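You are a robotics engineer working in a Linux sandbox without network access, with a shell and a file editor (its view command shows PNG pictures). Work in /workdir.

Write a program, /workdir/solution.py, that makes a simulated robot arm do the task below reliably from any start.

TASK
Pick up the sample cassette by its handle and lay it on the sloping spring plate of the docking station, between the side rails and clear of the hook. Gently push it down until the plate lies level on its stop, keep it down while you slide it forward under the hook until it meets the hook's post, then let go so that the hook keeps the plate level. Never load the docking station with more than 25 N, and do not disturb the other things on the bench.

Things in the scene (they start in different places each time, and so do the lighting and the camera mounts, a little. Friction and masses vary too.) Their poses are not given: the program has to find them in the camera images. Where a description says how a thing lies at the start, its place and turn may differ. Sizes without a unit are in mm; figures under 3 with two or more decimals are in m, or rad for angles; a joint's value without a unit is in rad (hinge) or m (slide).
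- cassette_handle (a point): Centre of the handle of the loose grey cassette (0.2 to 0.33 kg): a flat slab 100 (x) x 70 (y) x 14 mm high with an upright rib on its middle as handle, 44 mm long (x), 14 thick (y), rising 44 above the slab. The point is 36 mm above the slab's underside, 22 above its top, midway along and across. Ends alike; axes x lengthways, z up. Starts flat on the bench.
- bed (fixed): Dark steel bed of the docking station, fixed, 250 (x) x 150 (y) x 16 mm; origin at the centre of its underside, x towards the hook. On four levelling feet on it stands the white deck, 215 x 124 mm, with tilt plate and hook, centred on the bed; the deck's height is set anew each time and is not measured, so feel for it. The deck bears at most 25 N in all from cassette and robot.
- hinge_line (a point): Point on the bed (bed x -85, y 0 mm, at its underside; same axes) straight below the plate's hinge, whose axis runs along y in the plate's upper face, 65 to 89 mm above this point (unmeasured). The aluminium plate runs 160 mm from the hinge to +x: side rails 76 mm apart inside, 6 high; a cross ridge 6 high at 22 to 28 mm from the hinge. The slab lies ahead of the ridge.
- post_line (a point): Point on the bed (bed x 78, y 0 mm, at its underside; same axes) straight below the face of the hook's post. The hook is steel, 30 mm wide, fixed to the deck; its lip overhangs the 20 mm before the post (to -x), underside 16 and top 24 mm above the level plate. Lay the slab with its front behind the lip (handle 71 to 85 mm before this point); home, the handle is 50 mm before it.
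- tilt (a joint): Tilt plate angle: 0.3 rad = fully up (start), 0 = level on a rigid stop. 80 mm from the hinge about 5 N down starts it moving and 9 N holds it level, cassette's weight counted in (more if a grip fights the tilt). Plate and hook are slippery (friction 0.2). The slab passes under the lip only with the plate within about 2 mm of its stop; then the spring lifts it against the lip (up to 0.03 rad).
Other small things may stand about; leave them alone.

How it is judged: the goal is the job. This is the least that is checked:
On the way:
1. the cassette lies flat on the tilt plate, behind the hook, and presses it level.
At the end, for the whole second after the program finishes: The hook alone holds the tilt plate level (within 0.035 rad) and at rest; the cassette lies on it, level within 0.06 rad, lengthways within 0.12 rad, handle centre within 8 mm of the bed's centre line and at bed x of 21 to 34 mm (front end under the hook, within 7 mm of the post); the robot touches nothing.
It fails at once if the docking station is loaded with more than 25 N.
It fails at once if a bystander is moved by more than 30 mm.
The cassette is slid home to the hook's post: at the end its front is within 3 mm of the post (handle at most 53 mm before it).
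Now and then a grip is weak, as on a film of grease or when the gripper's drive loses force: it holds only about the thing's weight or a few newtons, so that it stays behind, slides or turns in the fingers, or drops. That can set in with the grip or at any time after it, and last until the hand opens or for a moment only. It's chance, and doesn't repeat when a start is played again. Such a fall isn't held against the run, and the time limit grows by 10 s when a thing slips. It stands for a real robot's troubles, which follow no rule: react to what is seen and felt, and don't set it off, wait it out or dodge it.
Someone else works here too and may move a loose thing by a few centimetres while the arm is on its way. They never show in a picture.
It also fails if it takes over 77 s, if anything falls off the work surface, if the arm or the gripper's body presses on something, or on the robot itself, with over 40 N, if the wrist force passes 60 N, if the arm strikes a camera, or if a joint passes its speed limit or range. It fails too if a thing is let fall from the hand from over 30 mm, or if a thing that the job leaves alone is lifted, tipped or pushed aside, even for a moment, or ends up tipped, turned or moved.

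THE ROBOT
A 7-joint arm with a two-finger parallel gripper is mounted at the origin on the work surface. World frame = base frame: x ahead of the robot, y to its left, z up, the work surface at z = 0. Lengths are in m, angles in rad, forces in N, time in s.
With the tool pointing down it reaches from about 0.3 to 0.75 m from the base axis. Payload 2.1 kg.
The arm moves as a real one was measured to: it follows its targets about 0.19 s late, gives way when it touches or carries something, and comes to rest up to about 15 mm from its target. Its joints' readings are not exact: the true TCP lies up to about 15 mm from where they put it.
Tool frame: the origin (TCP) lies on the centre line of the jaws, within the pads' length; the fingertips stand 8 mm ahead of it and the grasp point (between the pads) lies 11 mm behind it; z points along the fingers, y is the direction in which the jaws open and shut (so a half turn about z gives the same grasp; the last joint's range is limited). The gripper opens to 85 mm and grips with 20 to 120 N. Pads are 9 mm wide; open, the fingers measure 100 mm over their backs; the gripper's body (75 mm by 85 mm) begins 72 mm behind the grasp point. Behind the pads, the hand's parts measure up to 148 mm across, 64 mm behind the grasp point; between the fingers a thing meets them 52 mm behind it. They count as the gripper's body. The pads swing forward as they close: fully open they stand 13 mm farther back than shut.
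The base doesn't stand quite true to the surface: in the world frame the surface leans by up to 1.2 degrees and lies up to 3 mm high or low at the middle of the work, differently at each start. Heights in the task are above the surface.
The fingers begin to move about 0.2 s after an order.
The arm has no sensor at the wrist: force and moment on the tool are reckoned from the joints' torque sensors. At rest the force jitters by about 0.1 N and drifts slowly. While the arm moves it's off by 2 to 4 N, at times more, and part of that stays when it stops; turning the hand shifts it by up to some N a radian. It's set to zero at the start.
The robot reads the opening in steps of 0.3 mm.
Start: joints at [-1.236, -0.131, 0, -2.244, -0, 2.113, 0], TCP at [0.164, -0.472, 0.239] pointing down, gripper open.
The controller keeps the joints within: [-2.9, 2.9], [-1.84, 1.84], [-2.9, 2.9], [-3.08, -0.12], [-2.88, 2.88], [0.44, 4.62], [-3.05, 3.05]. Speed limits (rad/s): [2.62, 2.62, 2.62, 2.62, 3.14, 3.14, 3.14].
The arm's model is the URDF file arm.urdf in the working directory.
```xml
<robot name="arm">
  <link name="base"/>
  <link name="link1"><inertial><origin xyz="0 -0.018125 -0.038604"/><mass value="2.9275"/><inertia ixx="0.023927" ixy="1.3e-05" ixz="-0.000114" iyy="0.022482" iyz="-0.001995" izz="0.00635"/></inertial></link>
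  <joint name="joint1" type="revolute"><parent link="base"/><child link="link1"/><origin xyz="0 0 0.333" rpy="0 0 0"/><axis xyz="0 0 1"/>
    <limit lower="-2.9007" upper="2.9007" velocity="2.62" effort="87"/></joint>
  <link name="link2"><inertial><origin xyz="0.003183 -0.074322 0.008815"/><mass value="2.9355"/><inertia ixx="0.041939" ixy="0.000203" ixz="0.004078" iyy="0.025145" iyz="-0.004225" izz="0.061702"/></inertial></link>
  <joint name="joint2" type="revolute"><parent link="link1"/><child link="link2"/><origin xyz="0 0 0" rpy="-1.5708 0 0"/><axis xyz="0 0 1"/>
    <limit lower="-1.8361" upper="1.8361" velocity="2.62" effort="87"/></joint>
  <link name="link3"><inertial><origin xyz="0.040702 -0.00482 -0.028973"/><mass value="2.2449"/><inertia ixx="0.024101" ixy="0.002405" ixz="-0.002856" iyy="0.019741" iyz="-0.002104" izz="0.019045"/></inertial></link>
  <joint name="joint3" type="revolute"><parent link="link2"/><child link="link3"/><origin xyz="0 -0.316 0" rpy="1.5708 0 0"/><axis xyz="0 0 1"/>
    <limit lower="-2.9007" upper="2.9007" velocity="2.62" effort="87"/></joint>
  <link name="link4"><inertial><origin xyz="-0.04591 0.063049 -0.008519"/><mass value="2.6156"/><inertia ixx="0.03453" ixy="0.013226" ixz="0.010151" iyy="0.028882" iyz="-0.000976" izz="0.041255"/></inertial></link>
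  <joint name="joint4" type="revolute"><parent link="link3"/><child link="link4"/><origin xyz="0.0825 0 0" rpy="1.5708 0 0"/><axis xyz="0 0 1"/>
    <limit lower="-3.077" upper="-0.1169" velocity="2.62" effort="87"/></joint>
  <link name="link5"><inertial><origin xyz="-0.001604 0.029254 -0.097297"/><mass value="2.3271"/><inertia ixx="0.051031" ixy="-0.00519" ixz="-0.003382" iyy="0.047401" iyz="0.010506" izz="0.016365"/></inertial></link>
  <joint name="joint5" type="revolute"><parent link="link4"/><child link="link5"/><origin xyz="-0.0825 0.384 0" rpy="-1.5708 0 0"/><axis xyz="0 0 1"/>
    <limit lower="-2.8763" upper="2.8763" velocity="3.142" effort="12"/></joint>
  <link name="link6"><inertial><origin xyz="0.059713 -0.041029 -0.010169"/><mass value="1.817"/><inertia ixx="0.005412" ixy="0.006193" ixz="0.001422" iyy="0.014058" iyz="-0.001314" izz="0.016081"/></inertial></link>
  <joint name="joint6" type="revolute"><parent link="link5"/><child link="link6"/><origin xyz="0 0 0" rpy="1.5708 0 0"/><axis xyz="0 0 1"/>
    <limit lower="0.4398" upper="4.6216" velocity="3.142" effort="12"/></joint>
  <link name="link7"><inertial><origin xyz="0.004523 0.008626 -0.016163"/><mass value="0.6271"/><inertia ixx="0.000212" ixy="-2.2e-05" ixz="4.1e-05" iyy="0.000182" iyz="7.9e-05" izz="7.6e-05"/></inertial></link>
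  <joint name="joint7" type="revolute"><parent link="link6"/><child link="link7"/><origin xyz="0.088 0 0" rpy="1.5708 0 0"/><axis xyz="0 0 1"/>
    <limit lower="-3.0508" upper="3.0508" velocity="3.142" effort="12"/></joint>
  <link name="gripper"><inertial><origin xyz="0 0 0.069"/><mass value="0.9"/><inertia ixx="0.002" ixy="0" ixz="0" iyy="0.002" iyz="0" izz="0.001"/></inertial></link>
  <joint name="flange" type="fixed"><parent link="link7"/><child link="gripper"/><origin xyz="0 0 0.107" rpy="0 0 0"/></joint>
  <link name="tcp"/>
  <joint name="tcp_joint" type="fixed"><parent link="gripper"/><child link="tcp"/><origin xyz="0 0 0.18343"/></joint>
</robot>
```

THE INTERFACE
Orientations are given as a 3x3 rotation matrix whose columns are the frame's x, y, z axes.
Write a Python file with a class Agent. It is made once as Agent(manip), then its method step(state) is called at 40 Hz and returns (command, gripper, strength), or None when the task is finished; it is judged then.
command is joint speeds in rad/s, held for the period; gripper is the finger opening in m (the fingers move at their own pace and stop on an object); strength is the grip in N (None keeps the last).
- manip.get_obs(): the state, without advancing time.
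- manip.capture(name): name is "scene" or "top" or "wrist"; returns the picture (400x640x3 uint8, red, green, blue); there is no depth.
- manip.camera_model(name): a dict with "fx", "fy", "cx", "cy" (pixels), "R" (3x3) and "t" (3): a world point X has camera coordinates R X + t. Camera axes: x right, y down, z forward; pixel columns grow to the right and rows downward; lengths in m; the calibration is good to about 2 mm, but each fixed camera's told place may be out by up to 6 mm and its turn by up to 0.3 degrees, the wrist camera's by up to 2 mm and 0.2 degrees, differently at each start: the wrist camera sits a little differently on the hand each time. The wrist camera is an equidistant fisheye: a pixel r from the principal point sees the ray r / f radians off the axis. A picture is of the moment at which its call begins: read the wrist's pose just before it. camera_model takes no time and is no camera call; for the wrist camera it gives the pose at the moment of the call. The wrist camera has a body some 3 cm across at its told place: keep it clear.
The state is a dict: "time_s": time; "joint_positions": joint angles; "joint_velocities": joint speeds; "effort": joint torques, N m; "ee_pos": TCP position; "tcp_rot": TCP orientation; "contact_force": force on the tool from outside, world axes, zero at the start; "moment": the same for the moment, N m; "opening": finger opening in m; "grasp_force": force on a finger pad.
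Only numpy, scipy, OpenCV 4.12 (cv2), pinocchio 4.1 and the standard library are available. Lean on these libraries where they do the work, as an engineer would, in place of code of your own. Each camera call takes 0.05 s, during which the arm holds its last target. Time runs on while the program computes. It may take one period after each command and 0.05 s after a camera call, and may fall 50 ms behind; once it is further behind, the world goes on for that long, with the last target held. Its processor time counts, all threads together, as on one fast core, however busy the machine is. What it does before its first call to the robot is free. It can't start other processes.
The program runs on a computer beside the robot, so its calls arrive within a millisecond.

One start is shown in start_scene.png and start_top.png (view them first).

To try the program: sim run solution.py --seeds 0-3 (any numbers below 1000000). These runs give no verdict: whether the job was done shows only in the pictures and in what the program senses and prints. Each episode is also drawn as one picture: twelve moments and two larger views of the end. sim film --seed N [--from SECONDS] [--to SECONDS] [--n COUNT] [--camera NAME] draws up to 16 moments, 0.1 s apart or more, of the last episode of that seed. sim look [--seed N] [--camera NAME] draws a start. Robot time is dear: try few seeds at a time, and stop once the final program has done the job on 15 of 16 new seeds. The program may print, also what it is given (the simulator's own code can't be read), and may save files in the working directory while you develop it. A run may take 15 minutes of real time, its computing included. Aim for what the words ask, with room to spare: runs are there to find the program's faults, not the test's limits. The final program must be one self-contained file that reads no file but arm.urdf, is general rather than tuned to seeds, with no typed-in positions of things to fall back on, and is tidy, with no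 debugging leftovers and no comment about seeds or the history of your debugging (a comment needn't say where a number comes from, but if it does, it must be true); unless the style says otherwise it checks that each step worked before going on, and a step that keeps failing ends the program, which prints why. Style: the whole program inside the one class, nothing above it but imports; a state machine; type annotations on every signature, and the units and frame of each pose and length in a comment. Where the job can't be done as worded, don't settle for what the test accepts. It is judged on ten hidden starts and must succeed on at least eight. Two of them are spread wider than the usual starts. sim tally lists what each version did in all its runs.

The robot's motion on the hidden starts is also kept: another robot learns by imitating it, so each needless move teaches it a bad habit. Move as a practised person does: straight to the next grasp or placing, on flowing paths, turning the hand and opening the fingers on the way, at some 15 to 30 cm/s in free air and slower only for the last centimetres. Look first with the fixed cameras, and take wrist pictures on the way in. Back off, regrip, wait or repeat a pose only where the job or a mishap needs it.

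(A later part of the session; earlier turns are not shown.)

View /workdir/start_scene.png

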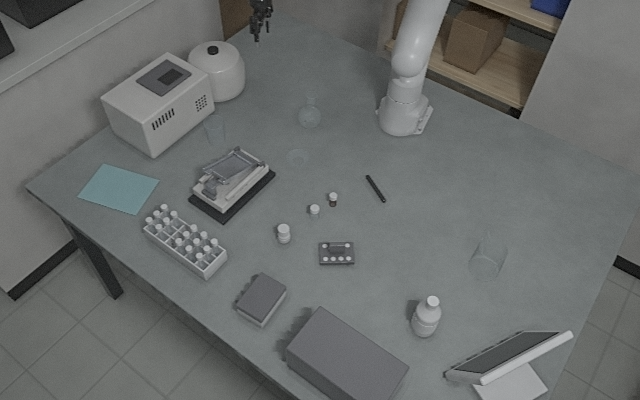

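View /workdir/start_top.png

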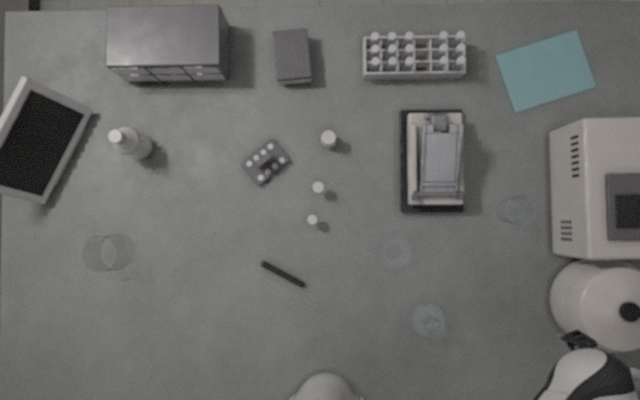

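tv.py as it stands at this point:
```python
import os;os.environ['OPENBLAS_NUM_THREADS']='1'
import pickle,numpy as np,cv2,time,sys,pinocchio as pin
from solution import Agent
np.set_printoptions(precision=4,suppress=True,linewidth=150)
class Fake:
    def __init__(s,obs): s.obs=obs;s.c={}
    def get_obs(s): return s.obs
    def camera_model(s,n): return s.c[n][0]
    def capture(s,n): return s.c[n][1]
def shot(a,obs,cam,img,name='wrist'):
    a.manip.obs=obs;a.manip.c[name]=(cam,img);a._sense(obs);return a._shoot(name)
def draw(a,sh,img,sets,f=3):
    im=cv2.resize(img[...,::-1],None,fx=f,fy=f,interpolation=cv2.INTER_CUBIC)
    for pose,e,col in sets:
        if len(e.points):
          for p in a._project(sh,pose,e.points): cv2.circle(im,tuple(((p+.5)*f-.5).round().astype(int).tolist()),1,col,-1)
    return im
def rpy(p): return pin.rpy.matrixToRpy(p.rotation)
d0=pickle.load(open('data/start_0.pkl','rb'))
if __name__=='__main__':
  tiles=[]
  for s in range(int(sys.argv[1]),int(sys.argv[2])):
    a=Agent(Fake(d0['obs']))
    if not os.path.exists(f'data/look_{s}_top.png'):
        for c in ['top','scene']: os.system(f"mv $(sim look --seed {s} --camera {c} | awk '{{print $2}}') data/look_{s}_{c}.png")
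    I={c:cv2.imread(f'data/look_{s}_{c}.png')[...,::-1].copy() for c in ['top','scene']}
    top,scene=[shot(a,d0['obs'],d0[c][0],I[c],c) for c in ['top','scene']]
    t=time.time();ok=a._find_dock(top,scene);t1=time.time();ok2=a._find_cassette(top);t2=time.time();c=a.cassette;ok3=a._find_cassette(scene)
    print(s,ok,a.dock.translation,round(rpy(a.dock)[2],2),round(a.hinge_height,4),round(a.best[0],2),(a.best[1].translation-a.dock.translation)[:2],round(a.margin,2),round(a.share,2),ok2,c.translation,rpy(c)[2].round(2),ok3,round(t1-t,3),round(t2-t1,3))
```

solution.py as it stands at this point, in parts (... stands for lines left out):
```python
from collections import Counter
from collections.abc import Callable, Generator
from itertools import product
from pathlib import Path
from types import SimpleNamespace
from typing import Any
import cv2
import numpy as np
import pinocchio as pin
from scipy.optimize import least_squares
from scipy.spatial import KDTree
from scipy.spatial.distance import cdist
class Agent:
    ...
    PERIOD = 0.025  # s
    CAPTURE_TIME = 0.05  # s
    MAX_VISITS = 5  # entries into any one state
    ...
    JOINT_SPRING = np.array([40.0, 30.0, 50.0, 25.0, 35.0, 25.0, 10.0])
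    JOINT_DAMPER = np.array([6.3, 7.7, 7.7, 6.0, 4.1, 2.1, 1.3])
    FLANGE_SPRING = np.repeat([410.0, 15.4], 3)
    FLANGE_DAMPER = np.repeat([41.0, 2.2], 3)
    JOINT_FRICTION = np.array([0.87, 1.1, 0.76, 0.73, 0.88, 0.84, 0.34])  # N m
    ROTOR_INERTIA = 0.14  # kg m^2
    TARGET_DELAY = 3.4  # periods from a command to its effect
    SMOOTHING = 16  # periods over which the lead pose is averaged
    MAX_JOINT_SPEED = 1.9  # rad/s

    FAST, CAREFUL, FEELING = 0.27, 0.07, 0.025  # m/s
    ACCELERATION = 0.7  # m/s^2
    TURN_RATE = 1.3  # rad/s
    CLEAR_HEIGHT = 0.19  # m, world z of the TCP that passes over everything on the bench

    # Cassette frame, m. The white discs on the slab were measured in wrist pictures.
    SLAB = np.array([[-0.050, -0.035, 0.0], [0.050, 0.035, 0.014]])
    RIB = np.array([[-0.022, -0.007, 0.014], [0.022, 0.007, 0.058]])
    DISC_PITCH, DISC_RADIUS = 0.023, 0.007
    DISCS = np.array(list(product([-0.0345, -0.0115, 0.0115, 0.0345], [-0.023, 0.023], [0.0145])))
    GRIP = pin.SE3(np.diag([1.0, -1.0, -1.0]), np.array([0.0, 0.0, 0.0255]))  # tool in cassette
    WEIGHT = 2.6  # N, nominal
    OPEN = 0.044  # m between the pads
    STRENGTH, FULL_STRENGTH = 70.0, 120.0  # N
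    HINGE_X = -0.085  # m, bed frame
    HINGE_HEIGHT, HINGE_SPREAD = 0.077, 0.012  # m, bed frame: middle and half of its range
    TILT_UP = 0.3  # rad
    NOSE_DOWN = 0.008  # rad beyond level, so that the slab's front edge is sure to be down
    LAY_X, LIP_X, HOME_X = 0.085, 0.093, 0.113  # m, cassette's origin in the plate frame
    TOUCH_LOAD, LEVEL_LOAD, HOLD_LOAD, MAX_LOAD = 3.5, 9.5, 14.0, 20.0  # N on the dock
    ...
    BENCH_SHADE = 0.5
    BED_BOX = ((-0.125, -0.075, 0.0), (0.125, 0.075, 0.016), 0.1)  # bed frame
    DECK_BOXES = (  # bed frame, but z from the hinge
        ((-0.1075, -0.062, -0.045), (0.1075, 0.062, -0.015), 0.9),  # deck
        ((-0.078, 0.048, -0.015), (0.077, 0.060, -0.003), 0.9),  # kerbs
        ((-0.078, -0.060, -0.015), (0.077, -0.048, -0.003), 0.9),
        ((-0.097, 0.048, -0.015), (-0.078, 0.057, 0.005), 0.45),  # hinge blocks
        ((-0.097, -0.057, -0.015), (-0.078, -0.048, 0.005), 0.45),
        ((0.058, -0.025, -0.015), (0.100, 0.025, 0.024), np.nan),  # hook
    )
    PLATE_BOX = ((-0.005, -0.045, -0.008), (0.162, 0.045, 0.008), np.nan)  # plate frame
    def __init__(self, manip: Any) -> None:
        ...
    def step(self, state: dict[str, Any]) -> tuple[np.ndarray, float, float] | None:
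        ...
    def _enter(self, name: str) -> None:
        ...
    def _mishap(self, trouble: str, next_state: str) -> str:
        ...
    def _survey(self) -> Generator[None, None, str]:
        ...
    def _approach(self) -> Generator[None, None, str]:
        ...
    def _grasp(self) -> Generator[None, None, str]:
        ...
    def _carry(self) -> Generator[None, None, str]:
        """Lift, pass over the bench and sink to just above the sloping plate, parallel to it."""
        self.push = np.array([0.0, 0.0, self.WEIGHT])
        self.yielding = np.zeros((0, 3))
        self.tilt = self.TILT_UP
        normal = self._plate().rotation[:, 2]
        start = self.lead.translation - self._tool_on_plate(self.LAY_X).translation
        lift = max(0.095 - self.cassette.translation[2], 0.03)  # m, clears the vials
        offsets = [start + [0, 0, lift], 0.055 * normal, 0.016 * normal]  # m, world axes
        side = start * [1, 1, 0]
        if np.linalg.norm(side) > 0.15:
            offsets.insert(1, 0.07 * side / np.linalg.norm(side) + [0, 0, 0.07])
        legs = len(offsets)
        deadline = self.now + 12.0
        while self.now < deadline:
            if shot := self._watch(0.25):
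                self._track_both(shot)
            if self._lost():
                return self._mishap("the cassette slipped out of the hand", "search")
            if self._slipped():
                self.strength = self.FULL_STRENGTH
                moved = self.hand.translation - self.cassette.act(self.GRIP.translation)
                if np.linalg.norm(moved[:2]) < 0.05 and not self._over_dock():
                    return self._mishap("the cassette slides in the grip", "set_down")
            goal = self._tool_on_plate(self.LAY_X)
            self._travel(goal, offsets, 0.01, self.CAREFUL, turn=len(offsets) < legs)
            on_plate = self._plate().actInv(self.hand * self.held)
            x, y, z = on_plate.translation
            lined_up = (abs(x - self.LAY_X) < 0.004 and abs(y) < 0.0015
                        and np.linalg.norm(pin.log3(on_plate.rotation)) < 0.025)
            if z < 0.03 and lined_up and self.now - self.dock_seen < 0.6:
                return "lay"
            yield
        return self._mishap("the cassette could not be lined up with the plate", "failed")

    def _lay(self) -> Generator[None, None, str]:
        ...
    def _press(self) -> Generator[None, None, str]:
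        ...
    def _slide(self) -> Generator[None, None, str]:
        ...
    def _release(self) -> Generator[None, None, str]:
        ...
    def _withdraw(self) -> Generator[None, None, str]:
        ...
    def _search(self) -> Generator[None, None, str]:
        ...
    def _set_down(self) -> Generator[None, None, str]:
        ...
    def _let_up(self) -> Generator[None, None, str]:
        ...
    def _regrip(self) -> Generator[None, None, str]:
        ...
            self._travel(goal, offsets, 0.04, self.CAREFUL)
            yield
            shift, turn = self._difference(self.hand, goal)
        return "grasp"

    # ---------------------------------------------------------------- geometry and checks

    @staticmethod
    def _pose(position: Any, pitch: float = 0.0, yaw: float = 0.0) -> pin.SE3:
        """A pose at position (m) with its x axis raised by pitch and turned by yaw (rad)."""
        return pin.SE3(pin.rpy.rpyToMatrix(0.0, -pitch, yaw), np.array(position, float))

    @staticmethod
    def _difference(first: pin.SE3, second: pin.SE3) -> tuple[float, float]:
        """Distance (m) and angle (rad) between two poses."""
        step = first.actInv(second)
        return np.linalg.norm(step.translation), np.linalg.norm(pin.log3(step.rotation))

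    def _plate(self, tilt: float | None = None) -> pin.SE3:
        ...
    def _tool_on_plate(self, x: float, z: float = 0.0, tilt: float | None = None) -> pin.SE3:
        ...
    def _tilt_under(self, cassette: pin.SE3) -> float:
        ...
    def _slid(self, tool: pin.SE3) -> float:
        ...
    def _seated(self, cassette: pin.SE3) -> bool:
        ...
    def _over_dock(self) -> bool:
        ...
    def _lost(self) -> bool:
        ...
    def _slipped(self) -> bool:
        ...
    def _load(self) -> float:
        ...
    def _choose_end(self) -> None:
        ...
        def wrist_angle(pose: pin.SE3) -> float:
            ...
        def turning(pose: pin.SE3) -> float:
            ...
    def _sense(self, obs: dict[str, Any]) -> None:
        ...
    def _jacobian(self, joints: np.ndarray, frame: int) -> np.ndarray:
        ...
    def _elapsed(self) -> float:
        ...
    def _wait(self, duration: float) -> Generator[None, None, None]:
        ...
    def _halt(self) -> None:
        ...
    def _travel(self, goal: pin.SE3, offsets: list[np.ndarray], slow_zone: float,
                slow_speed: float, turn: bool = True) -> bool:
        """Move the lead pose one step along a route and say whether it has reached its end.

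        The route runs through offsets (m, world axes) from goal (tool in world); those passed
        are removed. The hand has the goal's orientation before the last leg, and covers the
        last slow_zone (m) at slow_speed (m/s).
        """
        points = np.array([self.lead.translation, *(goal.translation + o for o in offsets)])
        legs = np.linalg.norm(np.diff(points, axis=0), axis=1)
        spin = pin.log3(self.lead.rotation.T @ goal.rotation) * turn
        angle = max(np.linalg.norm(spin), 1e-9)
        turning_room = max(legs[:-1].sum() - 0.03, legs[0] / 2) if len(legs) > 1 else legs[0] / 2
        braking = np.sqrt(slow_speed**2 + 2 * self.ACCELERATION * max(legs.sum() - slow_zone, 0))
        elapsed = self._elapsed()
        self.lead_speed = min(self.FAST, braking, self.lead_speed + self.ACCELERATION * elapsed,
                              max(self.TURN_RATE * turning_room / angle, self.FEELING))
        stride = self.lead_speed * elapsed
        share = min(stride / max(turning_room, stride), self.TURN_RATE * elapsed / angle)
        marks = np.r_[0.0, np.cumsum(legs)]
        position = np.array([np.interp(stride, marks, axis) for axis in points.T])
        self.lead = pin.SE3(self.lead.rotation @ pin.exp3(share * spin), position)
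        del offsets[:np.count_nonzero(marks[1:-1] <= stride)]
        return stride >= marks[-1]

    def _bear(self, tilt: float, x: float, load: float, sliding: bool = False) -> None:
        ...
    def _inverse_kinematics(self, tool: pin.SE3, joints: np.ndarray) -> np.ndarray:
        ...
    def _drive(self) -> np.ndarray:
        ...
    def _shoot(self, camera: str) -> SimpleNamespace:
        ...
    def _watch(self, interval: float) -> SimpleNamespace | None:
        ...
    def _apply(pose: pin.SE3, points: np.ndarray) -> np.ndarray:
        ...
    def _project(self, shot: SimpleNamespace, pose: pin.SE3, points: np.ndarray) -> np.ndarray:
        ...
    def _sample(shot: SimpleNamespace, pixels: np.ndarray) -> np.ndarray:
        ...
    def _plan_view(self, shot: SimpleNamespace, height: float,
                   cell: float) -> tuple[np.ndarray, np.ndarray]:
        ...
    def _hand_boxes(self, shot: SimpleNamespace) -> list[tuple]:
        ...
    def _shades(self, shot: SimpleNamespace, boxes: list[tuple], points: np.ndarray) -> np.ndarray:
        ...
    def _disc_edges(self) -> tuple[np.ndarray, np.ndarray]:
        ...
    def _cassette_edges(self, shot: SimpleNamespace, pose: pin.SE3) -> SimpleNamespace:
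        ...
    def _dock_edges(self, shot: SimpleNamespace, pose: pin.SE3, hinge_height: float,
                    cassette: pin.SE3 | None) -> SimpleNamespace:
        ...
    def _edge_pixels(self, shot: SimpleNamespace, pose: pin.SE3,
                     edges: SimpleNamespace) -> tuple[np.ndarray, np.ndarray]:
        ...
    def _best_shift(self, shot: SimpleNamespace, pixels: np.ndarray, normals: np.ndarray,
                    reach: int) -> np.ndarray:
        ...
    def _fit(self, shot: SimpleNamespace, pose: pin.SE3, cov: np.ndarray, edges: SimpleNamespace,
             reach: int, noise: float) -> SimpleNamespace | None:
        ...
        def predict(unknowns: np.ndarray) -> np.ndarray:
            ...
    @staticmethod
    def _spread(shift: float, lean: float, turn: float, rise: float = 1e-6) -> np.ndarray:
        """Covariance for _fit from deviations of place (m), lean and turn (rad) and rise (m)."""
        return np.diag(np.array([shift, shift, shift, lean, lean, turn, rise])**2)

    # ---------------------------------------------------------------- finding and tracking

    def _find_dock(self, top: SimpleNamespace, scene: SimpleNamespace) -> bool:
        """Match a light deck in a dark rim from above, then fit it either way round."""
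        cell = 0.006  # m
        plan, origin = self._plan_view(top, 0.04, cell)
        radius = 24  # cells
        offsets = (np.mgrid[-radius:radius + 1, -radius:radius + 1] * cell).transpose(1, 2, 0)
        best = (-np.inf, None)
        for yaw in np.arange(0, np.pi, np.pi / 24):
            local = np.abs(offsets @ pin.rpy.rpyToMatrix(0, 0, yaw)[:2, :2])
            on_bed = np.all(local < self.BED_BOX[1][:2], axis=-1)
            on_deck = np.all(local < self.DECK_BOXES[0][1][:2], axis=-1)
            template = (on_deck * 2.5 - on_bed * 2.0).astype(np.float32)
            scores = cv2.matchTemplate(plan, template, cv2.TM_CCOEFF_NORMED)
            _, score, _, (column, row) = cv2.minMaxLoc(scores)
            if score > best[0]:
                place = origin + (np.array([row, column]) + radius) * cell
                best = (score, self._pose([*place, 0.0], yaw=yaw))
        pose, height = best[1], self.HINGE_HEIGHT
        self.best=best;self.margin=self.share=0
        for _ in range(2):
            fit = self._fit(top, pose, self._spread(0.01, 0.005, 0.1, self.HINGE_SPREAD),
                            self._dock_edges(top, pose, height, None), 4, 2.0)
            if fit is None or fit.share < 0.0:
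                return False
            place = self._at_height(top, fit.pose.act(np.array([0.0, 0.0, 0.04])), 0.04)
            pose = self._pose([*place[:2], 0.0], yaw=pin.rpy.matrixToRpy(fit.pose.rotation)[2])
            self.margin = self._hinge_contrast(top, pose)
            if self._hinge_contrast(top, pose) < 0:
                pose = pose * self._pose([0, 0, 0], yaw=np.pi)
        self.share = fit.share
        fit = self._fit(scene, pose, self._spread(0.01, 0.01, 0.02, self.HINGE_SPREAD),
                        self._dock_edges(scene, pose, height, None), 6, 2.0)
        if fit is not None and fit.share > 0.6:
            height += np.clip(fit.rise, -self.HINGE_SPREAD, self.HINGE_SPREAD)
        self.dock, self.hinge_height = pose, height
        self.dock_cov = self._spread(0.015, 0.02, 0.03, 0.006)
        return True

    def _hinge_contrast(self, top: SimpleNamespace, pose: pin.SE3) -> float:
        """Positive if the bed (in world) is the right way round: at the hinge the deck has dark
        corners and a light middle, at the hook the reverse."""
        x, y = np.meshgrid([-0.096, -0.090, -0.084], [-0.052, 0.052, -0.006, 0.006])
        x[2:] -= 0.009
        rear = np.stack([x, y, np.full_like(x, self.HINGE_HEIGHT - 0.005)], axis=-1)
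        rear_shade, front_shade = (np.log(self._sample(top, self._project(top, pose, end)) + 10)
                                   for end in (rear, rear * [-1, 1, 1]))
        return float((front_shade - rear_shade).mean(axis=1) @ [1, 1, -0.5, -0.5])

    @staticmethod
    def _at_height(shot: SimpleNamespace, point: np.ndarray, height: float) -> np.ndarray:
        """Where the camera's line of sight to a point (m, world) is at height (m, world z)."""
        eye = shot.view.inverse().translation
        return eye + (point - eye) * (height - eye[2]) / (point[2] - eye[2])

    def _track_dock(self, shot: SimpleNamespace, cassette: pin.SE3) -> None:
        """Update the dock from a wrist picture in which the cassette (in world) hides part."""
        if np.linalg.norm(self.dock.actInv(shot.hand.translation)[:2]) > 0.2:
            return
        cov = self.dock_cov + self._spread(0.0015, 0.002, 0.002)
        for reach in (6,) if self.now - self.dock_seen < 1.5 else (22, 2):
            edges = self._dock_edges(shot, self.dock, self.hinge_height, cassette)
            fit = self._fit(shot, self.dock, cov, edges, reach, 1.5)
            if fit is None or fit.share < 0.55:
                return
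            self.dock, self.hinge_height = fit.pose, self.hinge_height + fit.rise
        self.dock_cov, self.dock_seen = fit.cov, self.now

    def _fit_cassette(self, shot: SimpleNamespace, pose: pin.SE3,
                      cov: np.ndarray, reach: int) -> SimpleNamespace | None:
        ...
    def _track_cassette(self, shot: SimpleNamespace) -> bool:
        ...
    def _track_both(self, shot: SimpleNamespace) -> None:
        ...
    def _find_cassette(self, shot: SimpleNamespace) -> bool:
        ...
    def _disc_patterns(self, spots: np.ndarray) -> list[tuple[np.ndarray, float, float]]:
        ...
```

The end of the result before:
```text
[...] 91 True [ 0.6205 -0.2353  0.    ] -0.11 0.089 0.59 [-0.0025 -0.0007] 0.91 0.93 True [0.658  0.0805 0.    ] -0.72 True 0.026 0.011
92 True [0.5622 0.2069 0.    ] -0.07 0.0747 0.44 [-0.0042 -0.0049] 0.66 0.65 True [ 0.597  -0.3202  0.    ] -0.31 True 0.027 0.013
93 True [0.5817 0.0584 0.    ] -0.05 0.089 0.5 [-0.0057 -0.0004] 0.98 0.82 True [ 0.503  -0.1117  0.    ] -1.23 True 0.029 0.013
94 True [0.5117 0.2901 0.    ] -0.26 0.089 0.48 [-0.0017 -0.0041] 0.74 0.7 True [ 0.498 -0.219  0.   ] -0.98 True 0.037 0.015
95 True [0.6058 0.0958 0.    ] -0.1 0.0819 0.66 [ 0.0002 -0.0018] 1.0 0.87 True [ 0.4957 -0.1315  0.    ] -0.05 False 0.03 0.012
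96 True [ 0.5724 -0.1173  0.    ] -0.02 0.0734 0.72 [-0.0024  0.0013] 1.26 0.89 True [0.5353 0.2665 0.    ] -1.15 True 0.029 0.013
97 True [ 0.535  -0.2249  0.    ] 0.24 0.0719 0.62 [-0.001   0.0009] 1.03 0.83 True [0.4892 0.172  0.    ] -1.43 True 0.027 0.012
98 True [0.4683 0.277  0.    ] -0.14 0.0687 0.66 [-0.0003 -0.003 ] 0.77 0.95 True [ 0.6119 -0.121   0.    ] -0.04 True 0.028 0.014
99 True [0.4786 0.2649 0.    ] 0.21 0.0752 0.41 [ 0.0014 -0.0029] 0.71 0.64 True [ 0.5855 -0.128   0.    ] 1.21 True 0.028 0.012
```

```bash
cd /workdir; python3 - <<'E'
s=open('solution.py').read()
a=s.index("    def _find_dock"); b=s.index("    def _hinge_contrast")
s=s[:a]+'''    def _find_dock(self, top: SimpleNamespace, scene: SimpleNamespace) -> bool:
        """Place the dock from above, and judge the deck's height from the side."""
        fits = [self._fit_dock_from_above(top, pose) for pose in self._dock_candidates(top)]
        share, pose = max(fits, key=lambda fit: fit[0])
        self.fits = [round(f[0],2) for f in fits]
        if share < 0.3:
            return False
        if self._hinge_contrast(top, pose) < 0:
            pose = pose * self._pose([0, 0, 0], yaw=np.pi)
        _, self.dock = self._fit_dock_from_above(top, pose)
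        self.dock_cov = self._spread(0.015, 0.02, 0.03, 0.006)
        fit = self._fit(scene, self.dock, self._spread(0.01, 0.01, 0.02, self.HINGE_SPREAD),
                        self._dock_edges(scene, self.dock, self.HINGE_HEIGHT, None), 6, 2.0)
        if fit is not None and fit.share > 0.6:
            self.hinge_height += np.clip(fit.rise, -self.HINGE_SPREAD, self.HINGE_SPREAD)
        return True

    def _dock_candidates(self, top: SimpleNamespace) -> list[pin.SE3]:
        """Beds in world, either way round, where a light deck in a dark rim shows best."""
        cell, radius = 0.006, 24  # m, cells
        plan, origin = self._plan_view(top, 0.045, cell)
        offsets = np.moveaxis(np.mgrid[-radius:radius + 1, -radius:radius + 1], 0, -1) * cell
        yaws, scores = np.arange(0, np.pi, np.pi / 24), []
        for yaw in yaws:
            local = np.abs(offsets @ pin.rpy.rpyToMatrix(0, 0, yaw)[:2, :2])
            on_bed = np.all(local < self.BED_BOX[1][:2], axis=-1)
            on_deck = np.all(local < self.DECK_BOXES[0][1][:2], axis=-1)
            template = (2.5 * on_deck - 2.0 * on_bed).astype(np.float32)
            likeness, strength = (cv2.matchTemplate(plan, template, method).clip(0)
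                                  for method in (cv2.TM_CCOEFF_NORMED, cv2.TM_CCOEFF))
            scores.append(likeness * strength)
        best, best_yaw = np.max(scores, axis=0), yaws[np.argmax(scores, axis=0)]
        peaks = np.argwhere(best == cv2.dilate(best, np.ones((11, 11))))
        peaks = sorted(peaks, key=lambda peak: -best[tuple(peak)])[:3]
        return [self._pose([*(origin + (peak + radius) * cell), 0.0], yaw=best_yaw[tuple(peak)])
                for peak in peaks]

    def _fit_dock_from_above(self, top: SimpleNamespace, pose: pin.SE3) -> tuple[float, pin.SE3]:
        """The share of the dock's edges found near pose, and the bed in world on the bench."""
        fit = self._fit(top, pose, self._spread(0.01, 0.005, 0.1, self.HINGE_SPREAD),
                        self._dock_edges(top, pose, self.HINGE_HEIGHT, None), 4, 2.0)
        if fit is None:
            return 0.0, pose
        eye, middle = top.view.inverse().translation, np.array([0.0, 0.0, 0.04])  # m
        sight = fit.pose.act(middle) - eye
        place = eye + sight * (middle[2] - eye[2]) / sight[2] - middle
        return fit.share, self._pose(place, yaw=pin.rpy.matrixToRpy(fit.pose.rotation)[2])

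'''+s[b:]
a=s.index("    @staticmethod\n    def _at_height"); b=s.index("    def _track_dock")
s=s[:a]+s[b:]
s=s.replace("ACCELERATION = 0.7  # m/s^2","ACCELERATION, BRAKING = 0.6, 0.3  # m/s^2").replace("slow_speed**2 + 2 * self.ACCELERATION","slow_speed**2 + 2 * self.BRAKING")
s=s.replace("self._travel(goal, offsets, 0.01, self.CAREFUL, turn","self._travel(goal, offsets, 0.015, 0.05, turn")
open('solution.py','w').write(s)
s=open('tv.py').read()
s=s.replace("round(a.best[0],2),(a.best[1].translation-a.dock.translation)[:2],round(a.margin,2),round(a.share,2)","np.array(a.fits),round(a._hinge_contrast(top,a.dock),2)")
open('tv.py','w').write(s)
E
python3 tv.py 0 100 > /tmp/o; grep -E "^(15|32|63|70|89|25) " /tmp/o; python3 - <<'E'
import re
for l in open('/tmp/o'):
    m=re.match(r'(\d+) (\w+) \[.*?\] (\S+) \S+ \[(.*?)\] (\S+) (\w+)',l); f=list(map(float,m[4].split()))
    if m[2]!='True' or abs(float(m[3]))>.3 or f[0]<.55 or max(f[1:])>.35 or float(m[5])<.45 or m[6]!='True': print(l,end='')
E
cat > dev.py <<'E'
import pickle,time,os,importlib.util,numpy as np,pinocchio as pin
spec=importlib.util.spec_from_file_location('sol','/workdir/solution.py');sol=importlib.util.module_from_spec(spec);spec.loader.exec_module(sol)
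class Rec:
    def __init__(s,m,a): s.m=m;s.a=a
    def get_obs(s): return s.m.get_obs()
    def camera_model(s,n): s.c=s.m.camera_model(n); return s.c
    def capture(s,n):
        a=s.a;im=s.m.capture(n);a.pics.append(dict(name=n,cam=s.c,img=im,obs=a.obs,state=a.state,i=len(a.log)));return im
class Agent(sol.Agent):
    def __init__(s,m):
        s.log=[];s.pics=[];super().__init__(Rec(m,s));s.tag=None
    def _enter(s,n):
        c=s._plate(0.).actInv(s.hand*s.held);np.set_printoptions(precision=1,suppress=True)
        print(f'[{s.now:.2f}] {n}',*( (c.translation*1e3,pin.rpy.matrixToRpy(c.rotation)*1e3,f'load {s._load():.1f} h {s.hinge_height*1e3:.1f} held',s.held.translation*1e3,pin.log3(s.GRIP.rotation@s.held.rotation)*1e3) if n not in('approach','survey') else (s.dock.translation*1e3,s.cassette.translation*1e3)))
        super()._enter(n)
    def step(s,st):
        t=time.process_time();r=super().step(st)
        s.log.append(dict(obs=st,state=s.state,cmd=r,cpu=time.process_time()-t,dock=s.dock.homogeneous,h=s.hinge_height,held=s.held.homogeneous,cas=s.cassette.homogeneous,lead=s.lead.homogeneous,tare=s.tare.copy(),tilt=s.tilt,push=np.array(s.push),target=s.target.copy(),seen=s.dock_seen,miss=s.misses))
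        if s.tag is None: s.tag=f"{s.dock.translation[0]*1e3:.0f}_{s.dock.translation[1]*1e3:.0f}_{int(time.time())%100000}";print('log',s.tag)
        if r is None:
            c=s._plate(0.).actInv(s.cassette);print('final',c.translation*1e3,pin.rpy.matrixToRpy(c.rotation)*1e3)
            pickle.dump((s.log,s.pics),open(f'/workdir/data/run_{s.tag}.pkl','wb'))
        return r
E
sim run dev.py --seeds 0
```

```text
15 True [ 0.6023 -0.224   0.    ] -0.25 0.0875 [0.42 0.23 0.13] 0.85 True [0.4525 0.202  0.    ] -0.48 True 0.046 0.012
25 True [ 0.5142 -0.2189  0.    ] -0.05 0.0882 [0.6  0.25 0.18] 0.49 True [0.4702 0.054  0.    ] -0.32 True 0.045 0.011
32 True [0.5719 0.3284 0.    ] -0.06 0.077 [0.74 0.14 0.12] 0.8 True [ 0.597  -0.2434  0.    ] 0.23 True 0.045 0.012
63 True [0.4435 0.2416 0.    ] 0.02 0.0793 [0.66 0.25 0.22] 0.42 True [ 0.483 -0.161  0.   ] -1.35 True 0.047 0.013
70 True [ 0.4662 -0.2393  0.    ] 0.21 0.0797 [0.37 0.14 0.07] 0.83 True [0.628 0.167 0.   ] -1.16 True 0.045 0.013
89 True [0.5379 0.3016 0.    ] -0.27 0.089 [0.7  0.3  0.24] 1.22 True [ 0.517 -0.089  0.   ] 1.48 True 0.044 0.011
3 True [0.5095 0.1482 0.    ] 0.02 0.077 [0.69 0.3  0.38] 0.85 True [ 0.6383 -0.3355  0.    ] -1.41 True 0.042 0.011
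10 True [ 0.6478 -0.1     0.    ] -0.21 0.077 [0.92 0.22 0.43] 1.13 True [0.5595 0.1772 0.    ] -0.45 True 0.042 0.013
13 True [0.4848 0.157  0.    ] -0.11 0.0869 [0.74 0.32 0.36] 0.77 True [ 0.7008 -0.0635  0.    ] -1.08 True 0.042 0.012
14 True [0.5616 0.0845 0.    ] 0.15 0.0712 [0.86 0.49 0.16] 0.97 True [ 0.5563 -0.1624  0.    ] 1.38 True 0.045 0.012
15 True [ 0.6023 -0.224   0.    ] -0.25 0.0875 [0.42 0.23 0.13] 0.85 True [0.4525 0.202  0.    ] -0.48 True 0.046 0.012
18 True [0.5694 0.1332 0.    ] -0.24 0.077 [0.68 0.36 0.38] 1.04 True [ 0.507 -0.256  0.   ] 0.2 True 0.043 0.012
19 True [0.4406 0.2616 0.    ] -0.23 0.0787 [0.73 0.26 0.38] 0.91 True [ 0.46   -0.2515  0.    ] -1.29 True 0.042 0.012
20 True [0.5103 0.1799 0.    ] 0.01 0.0762 [0.75 0.36 0.35] 1.31 True [ 0.6783 -0.2328  0.    ] 0.13 True 0.044 0.013
23 True [ 0.647  -0.0726  0.    ] -0.22 0.0779 [0.63 0.42 0.19] 0.62 True [0.6365 0.2082 0.    ] -0.13 True 0.043 0.012
27 True [0.6444 0.136  0.    ] -0.11 0.077 [0.79 0.69 0.2 ] 0.72 True [ 0.702  -0.1993  0.    ] 0.88 True 0.044 0.012
30 True [ 0.6129 -0.1042  0.    ] 0.07 0.0844 [0.7  0.16 0.52] 0.84 True [0.6596 0.159  0.    ] -0.86 True 0.043 0.011
31 True [0.4433 0.235  0.    ] -0.04 0.089 [0.85 0.38 0.4 ] 0.92 True [ 0.4782 -0.111   0.    ] 0.19 True 0.044 0.011
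38 True [ 0.4794 -0.2917  0.    ] 0.04 0.071 [0.83 0.41 0.3 ] 0.73 True [0.6553 0.0181 0.    ] 0.99 True 0.043 0.012
39 True [0.6051 0.1632 0.    ] -0.1 0.0858 [0.68 0.51 0.17] 1.0 True [ 0.4755 -0.266   0.    ] -0.62 True 0.042 0.013
41 True [ 0.5855 -0.1962  0.    ] 0.15 0.0874 [0.76 0.28 0.4 ] 0.65 True [0.683  0.0822 0.    ] -0.8 True 0.042 0.012
44 True [ 0.6053 -0.1706  0.    ] 0.25 0.0772 [0.79 0.48 0.35] 0.92 True [0.444  0.0991 0.    ] -0.04 True 0.04 0.01
47 True [ 0.6225 -0.2417  0.    ] -0.19 0.0854 [0.66 0.6  0.14] 0.78 True [0.486  0.2393 0.    ] 0.14 True 0.04 0.011
61 True [0.4928 0.2002 0.    ] 0.09 0.077 [0.66 0.26 0.38] 0.59 True [ 0.5185 -0.2062  0.    ] 0.53 True 0.045 0.013
62 True [0.5556 0.1812 0.    ] -0.1 0.0761 [0.71 0.36 0.3 ] 0.97 True [ 0.4815 -0.179   0.    ] -0.82 True 0.046 0.012
63 True [0.4435 0.2416 0.    ] 0.02 0.0793 [0.66 0.25 0.22] 0.42 True [ 0.483 -0.161  0.   ] -1.35 True 0.047 0.013
65 True [0.5149 0.1177 0.    ] -0.17 0.077 [0.73 0.22 0.39] 0.83 True [ 0.4533 -0.1817  0.    ] 0.7 True 0.045 0.012
70 True [ 0.4662 -0.2393  0.    ] 0.21 0.0797 [0.37 0.14 0.07] 0.83 True [0.628 0.167 0.   ] -1.16 True 0.045 0.013
73 True [0.5733 0.1019 0.    ] 0.23 0.077 [0.72 0.19 0.39] 0.88 True [ 0.6853 -0.233   0.    ] 1.49 True 0.048 0.013
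80 True [0.5925 0.2467 0.    ] 0.02 0.077 [0.88 0.51 0.13] 0.88 True [ 0.7012 -0.1667  0.    ] -0.73 True 0.043 0.011
91 True [ 0.6205 -0.2353  0.    ] -0.11 0.089 [0.84 0.31 0.46] 0.91 True [0.658  0.0805 0.    ] -0.72 True 0.045 0.012
97 True [ 0.535  -0.2249  0.    ] 0.24 0.0719 [0.88 0.41 0.22] 1.03 True [0.4892 0.172  0.    ] -1.43 True 0.042 0.012
98 True [0.4683 0.277  0.    ] -0.14 0.0687 [0.89 0.32 0.38] 0.77 True [ 0.6119 -0.121   0.    ] -0.04 True 0.044 0.012
seed 0: stopped at 51.29 s: the program stopped with an error, or used up its computing time (51.29 s, 0.07 s of it while the program computed)
  peaks (forces smoothed over 0.04 s; joint_speed as a share of its limit): {'wrist_N': 35.06, 'joint_speed': 0.49}
  printed:
    Traceback (most recent call last):
      File "/workdir/dev.py", line 22, in step
        pickle.dump((s.log,s.pics),open(f'/workdir/data/run_{s.tag}.pkl','wb'))
        ~~~~~~~~~~~^^^^^^^^^^^^^^^^^^^^^^^^^^^^^^^^^^^^^^^^^^^^^^^^^^^^^^^^^^^^
    OSError: [Errno 27] File too large
    [0.10] approach [ 472.3 -246.     0. ] [545.8 320.5   0. ]
    log 472_-246_20468
    [4.59] grasp [ 21.6 566.5 -59.4] [ -24.9    0.6 2067.8] load -0.6 h 67.9 held [-0.   0.  25.5] [0. 0. 0.]
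    [5.07] carry [ 23.1 569.9 -61.1] [ -24.5   -4.9 2064.1] load 1.2 h 67.9 held [ 0.7  0.7 29.1] [-2.7 -1.9 -6.3]
    [8.57] lay [76.6  1.3 42.6] [  -0.6 -288.8    3.8] load -2.5 h 64.6 held [ 0.1  0.6 28.9] [-5.1 15.5 -3.3]
    [9.67] press [82.8  0.  20.7] [   3.4 -291.7   -0.1] load 3.8 h 64.4 held [ 0.2  0.6 28.9] [-3.4  9.6 -4.2]
    [11.89] slide [86.  1. -5.] [0.6 2.6 3.5] load 11.0 h 64.9 held [ 0.5  0.8 28.9] [-15.1  -3.1  -5.8]
    [13.67] release [115.    1.7  -6.6] [ 2.4 25.8 -1.3] load 15.7 h 65.0 held [ 0.4  0.4 29.2] [ 0.8  4.6 -1.3]
    [14.22] withdraw [115.3   1.6  -4.6] [-0.  21.5 -1.7] load 4.2 h 65.0 held [ 0.4  0.4 29.2] [ 0.8  4.6 -1.3]
    15.1 s: the cassette lies -2 mm short, at a slope of 0.00 -> approach
    [15.12] approach [ 474.7 -261.1    6.3] [ 503.9 -264.4   64. ]
    [16.07] grasp [115.6   4.3  -6.4] [16.1 13.5 -4.7] load 4.1 h 65.1 held [ 0.4  0.4 29.2] [ 0.8  4.6 -1.3]
    [16.54] carry [115.    4.9  -6.2] [2.9 8.7 3.8] load 6.8 h 65.1 held [-2.5  0.5 29.1] [-6.2  8.1  2.4]
    [17.79] lay [74.1  0.6 51.1] [  -4.2 -294.9    2.1] load -0.9 h 65.1 held [-4.3  0.7 28.8] [-13.2  47.7  -5.2]
    [18.92] press [84.3 -2.1 19.5] [  -4.3 -289.1    2.3] load 3.6 h 65.1 held [-4.2  0.7 29. ] [-11.5  51.3  -4.5]
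    [20.87] slide [86.8  0.7 -5.6] [-4.1 17.  -0.2] load 11.4 h 65.2 held [-4.   0.6 29.1] [-8.9 41.4 -5.6]
    [22.47] release [115.3  -0.2  -6.2] [ 4.4 14.6 -5.3] load 15.7 h 65.2 held [-3.7  0.4 28.9] [ 5.8 27.  -3.6]
    [23.02] withdraw [115.6  -0.2  -5.1] [ 3.2 11.4 -6.8] load 4.8 h 65.2 held [-3.7  0.4 28.9] [ 5.8 27.  -3.6]
    23.9 s: the cassette lies -2 mm short, at a slope of 0.00 -> approach
    [23.94] approach [ 474.6 -261.     5.9] [ 503.6 -266.7   64. ]
    [24.89] grasp [111.3   1.2  -5.8] [ 9.8 31.3 -5.5] load 5.6 h 65.3 held [-3.7  0.4 28.9] [ 5.8 27.  -3.6]
    [25.37] carry [114.8   1.5  -6.6] [-8.5 12.3 -9.4] load 8.1 h 65.3 held [-1.4  0.8 29.2] [-18.9   4.7  -7.6]
    [26.62] lay [74.2  1.2 51.2] [ -11.2 -299.4    2.5] load -0.1 h 65.3 held [-3.3  0.7 28.9] [-6.6 44.2 -9.5]
    [27.62] press [82.1 -1.6 22.1] [  -0.8 -293.2    2.3] load 3.5 h 65.3 held [-3.1  0.6 28.7] [-0.1 39.  -8.5]
    [29.89] slide [86.4  0.1 -4.7] [15.  -8.1  1.3] load 12.0 h 65.4 held [-2.8  0.8 28.8] [-8.9 28.6 -9. ]
    [31.57] release [115.8   0.2  -5.1] [ 5.3  6.2 -0.4] load 16.4 h 65.4 held [-3.2  0.8 28.9] [-10.1  39.7  -9.4]
    [32.12] withdraw [116.4   0.   -3.5] [ 3.9  0.8 -0.6] load 6.1 h 65.4 held [-3.2  0.8 28.9] [-10.1  39.7  -9.4]
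    33.0 s: the cassette lies -2 mm short, at a slope of 0.00 -> approach
    [33.04] approach [ 474.5 -260.8    5.6] [ 503.7 -266.2   64.6]
    [34.02] grasp [111.8  -0.2  -5.7] [-10.6  45.7 -10.1] load 5.9 h 65.4 held [-3.2  0.8 28.9] [-10.1  39.7  -9.4]
    [34.49] carry [115.3   2.2  -6.6] [ 5.1  3.7 -3. ] load 8.3 h 65.4 held [-2.4  0.6 29.1] [-3.7 12.3 -5.2]
    [35.74] lay [74.1  1.  51.8] [  -7.2 -303.7   -0. ] load 0.9 h 65.4 held [-4.3  0.8 28.9] [-15.6  58.4  -8.1]
    [37.04] press [85.6 -1.  19.2] [  -2.4 -293.     5.9] load 4.4 h 65.4 held [-4.5  0.6 28.6] [-6.2 59.2 -5.2]
    [39.22] slide [87.1  0.2 -5.2] [12.3 17.6  7.5] load 11.8 h 65.4 held [-4.1  0.7 28.9] [-3.7 57.7 -4.3]
    [40.82] release [115.5  -0.4  -6.2] [ 9.2 10.9 -4.6] load 15.8 h 65.4 held [-3.9  0.6 28.6] [ 0.9 44.8 -6.5]
    [41.37] withdraw [116.5  -0.3  -5. ] [11.2  6.  -2.9] load 4.4 h 65.4 held [-3.9  0.6 28.6] [ 0.9 44.8 -6.5]
    42.3 s: the cassette lies -3 mm short, at a slope of 0.00 -> approach
    [42.29] approach [ 474.4 -260.7    5.6] [ 503.5 -266.9   64.7]
    [43.27] grasp [111.6   1.   -6. ] [ 8.8 61.4 -9. ] load 4.2 h 65.5 held [-3.9  0.6 28.6] [ 0.9 44.8 -6.5]
    [43.74] carry [115.4  -0.9  -6.6] [ 8.5 10.4 -0.9] load 9.9 h 65.5 held [-1.1  1.5 29. ] [-7.7 -3.3 -1.1]
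    [44.99] lay [73.9  0.2 50.7] [  -9.5 -303.7   -0.1] load -2.7 h 65.4 held [-3.   0.8 28.8] [-20.9  36.5  -8.2]
    [46.09] press [83.7 -2.1 20.2] [   6.3 -310.3    2.4] load 5.6 h 65.4 held [-2.8  0.8 29. ] [-13.1  32.9  -6.6]
    [48.14] slide [86.6  0.4 -5.5] [-3.4  5.5 -1.2] load 11.8 h 65.4 held [-2.6  0.7 29. ] [-10.5  27.4  -6.1]
    [49.82] release [115.4  -0.2  -6.4] [11.9  3.  -2.3] load 15.9 h 65.4 held [-2.5  0.6 28.8] [ 3.1 21.8 -4.2]
    [50.37] withdraw [116.4  -0.2  -5.2] [12.4 -3.1 -1.4] load 7.5 h 65.4 held [-2.5  0.6 28.8] [ 3.1 21.8 -4.2]
    51.3 s: the cassette lies -3 mm short, at a slope of 0.00 -> approach
    [51.29] approach [ 474.5 -260.8    5.9] [ 503.6 -266.9   64.3]
    51.3 s: giving up: 'approach' was tried 5 times; last, the cassette lies -3 mm short, at a slope of 0.00
    final [115.5  -0.3  -7.5] [ 2.7 -4.1 -2.1]
seed 0 drawn, picture: /workdir/pics/film_4_0.png
1 run
```

View /workdir/pics/film_4_0.png

```bash
cd /workdir; rm -f data/run_*; cat > sc.py <<'E'
from tv import *
from scipy.optimize import least_squares
from scipy.special import erf
def meas(a,sh,pose,blur):
    g=np.stack(np.meshgrid(np.arange(-.046,.0461,.0007),np.r_[np.arange(-.033,-.013,.0007),np.arange(.013,.033,.0007)],[.014]),-1)[:,:,0]
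    I=a._sample(sh,a._project(sh,pose,g));C=[];R=[]
    for d in a.DISCS:
        m=np.linalg.norm(g[...,:2]-d[:2],axis=-1)<.0115;P=g[m][:,:2]*1e3;v=I[m]
        f=lambda p:(p[3]+p[4]*.5*(1+erf((p[2]-np.linalg.norm(P-p[:2],axis=1))/p[5])))*(1+(P-p[:2])@p[6:8])-v
        r=least_squares(f,[*d[:2]*1e3,7,v.min(),np.ptp(v),blur,0,0]);C.append(r.x[:2]);R.append(r.x[2])
    C=np.array(C);D=a.DISCS[:,:2]*1e3
    A=np.linalg.lstsq(np.c_[D,np.ones(8)],C,rcond=None)[0]
    print('pitch x,y',np.linalg.norm(A[:2],axis=1)*23,'r',np.median(R),'res',np.std(np.c_[D,np.ones(8)]@A-C))
for s in (0,1):
    d=pickle.load(open(f'data/start_{s}.pkl','rb'));a=Agent(Fake(d['obs']))
    sh=shot(a,d['obs'],*d['top'],'top');a._find_cassette(sh);meas(a,sh,a.cassette,3)
log,pics=pickle.load(open('data/p1.pkl','rb'))
for i in (6,7,8,9):
    sh=shot(a,*pics[i]);a._find_cassette(sh);print(a.cassette.translation,sh.view.inverse().translation);meas(a,sh,a.cassette,1)
    g=np.stack(np.meshgrid(np.arange(-.06,.06,.0001),np.arange(-.045,.045,.0001),[.0145]),-1)[:,:,0]
    sh.grey=cv2.cvtColor(pics[i][2],cv2.COLOR_RGB2GRAY).astype(np.float32)
    I=np.clip((a._sample(sh,a._project(sh,a.cassette,g))-50)*2.5,0,255).astype(np.uint8);I=cv2.cvtColor(I,cv2.COLOR_GRAY2BGR);cv2.rectangle(I,(100,100),(1100,800),(0,0,255));cv2.imwrite('/tmp/z.png',I)
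E
python3 sc.py
```

View /tmp/z.png

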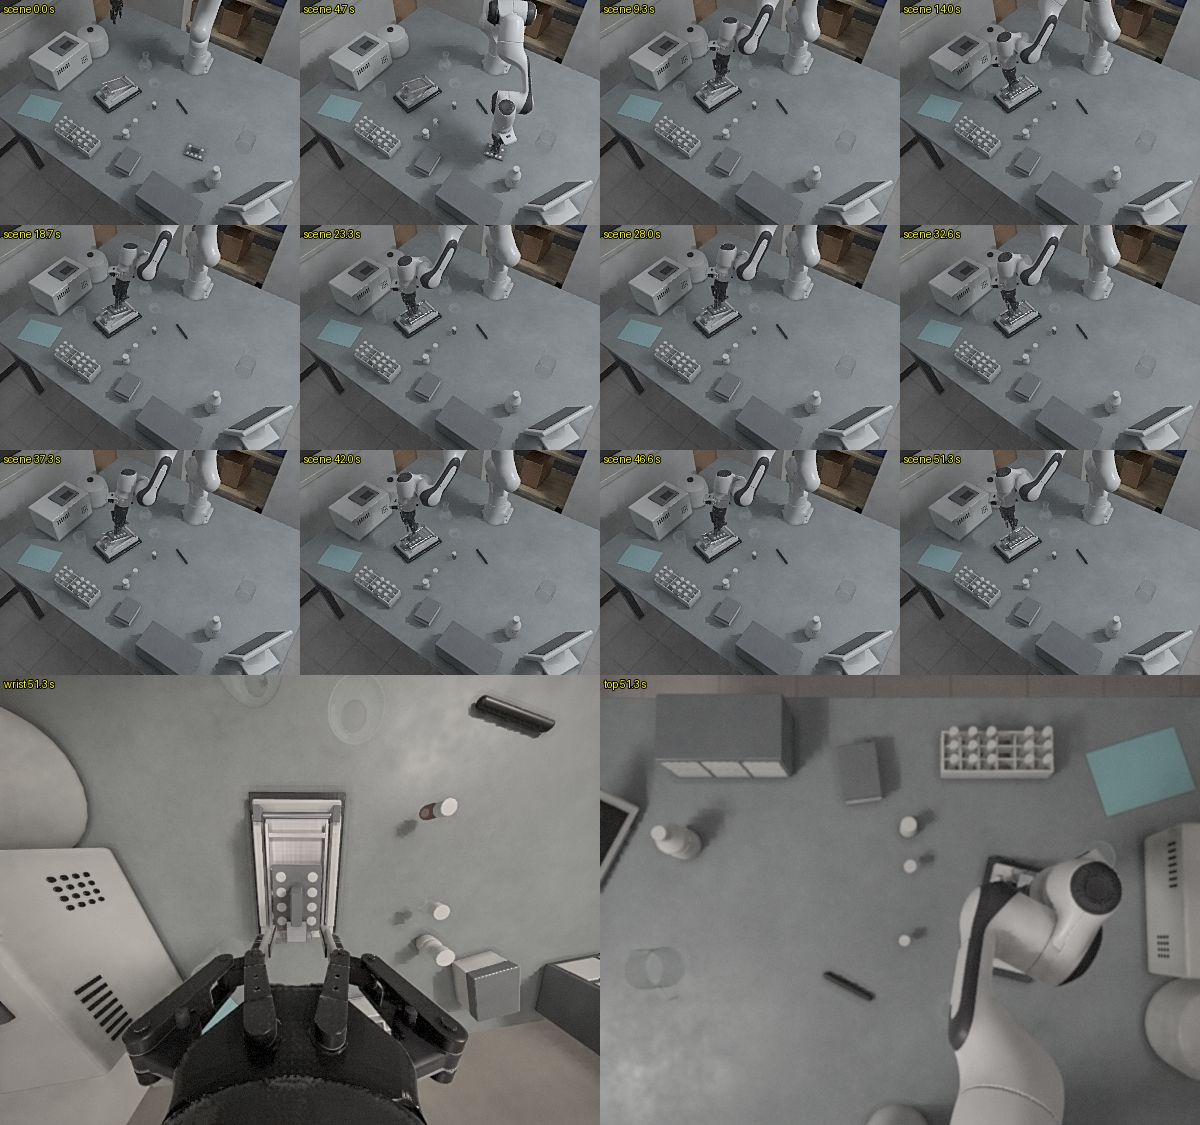

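```text
pitch x,y [21.9975 21.7581] r 7.022421978441792 res 1.2495854831730808
pitch x,y [21.0307 22.5637] r 6.715922843373068 res 0.8778914817132081
[0.5527 0.308  0.0011] [0.5262 0.3916 0.3816]
pitch x,y [22.8569 22.74  ] r 7.403382646597304 res 0.05094360794356392
[0.5505 0.3102 0.0045] [0.5295 0.3938 0.2803]
pitch x,y [22.8699 22.7862] r 7.358759776598271 res 0.037086565267132804
[0.5495 0.3116 0.0057] [0.5287 0.3935 0.2433]
pitch x,y [23.1693 22.815 ] r 7.412812193930305 res 0.08139853217074149
[0.5485 0.3122 0.0042] [0.5438 0.335  0.2489]
pitch x,y [22.8735 22.8623] r 7.330486955647368 res 0.027266755816006964
```

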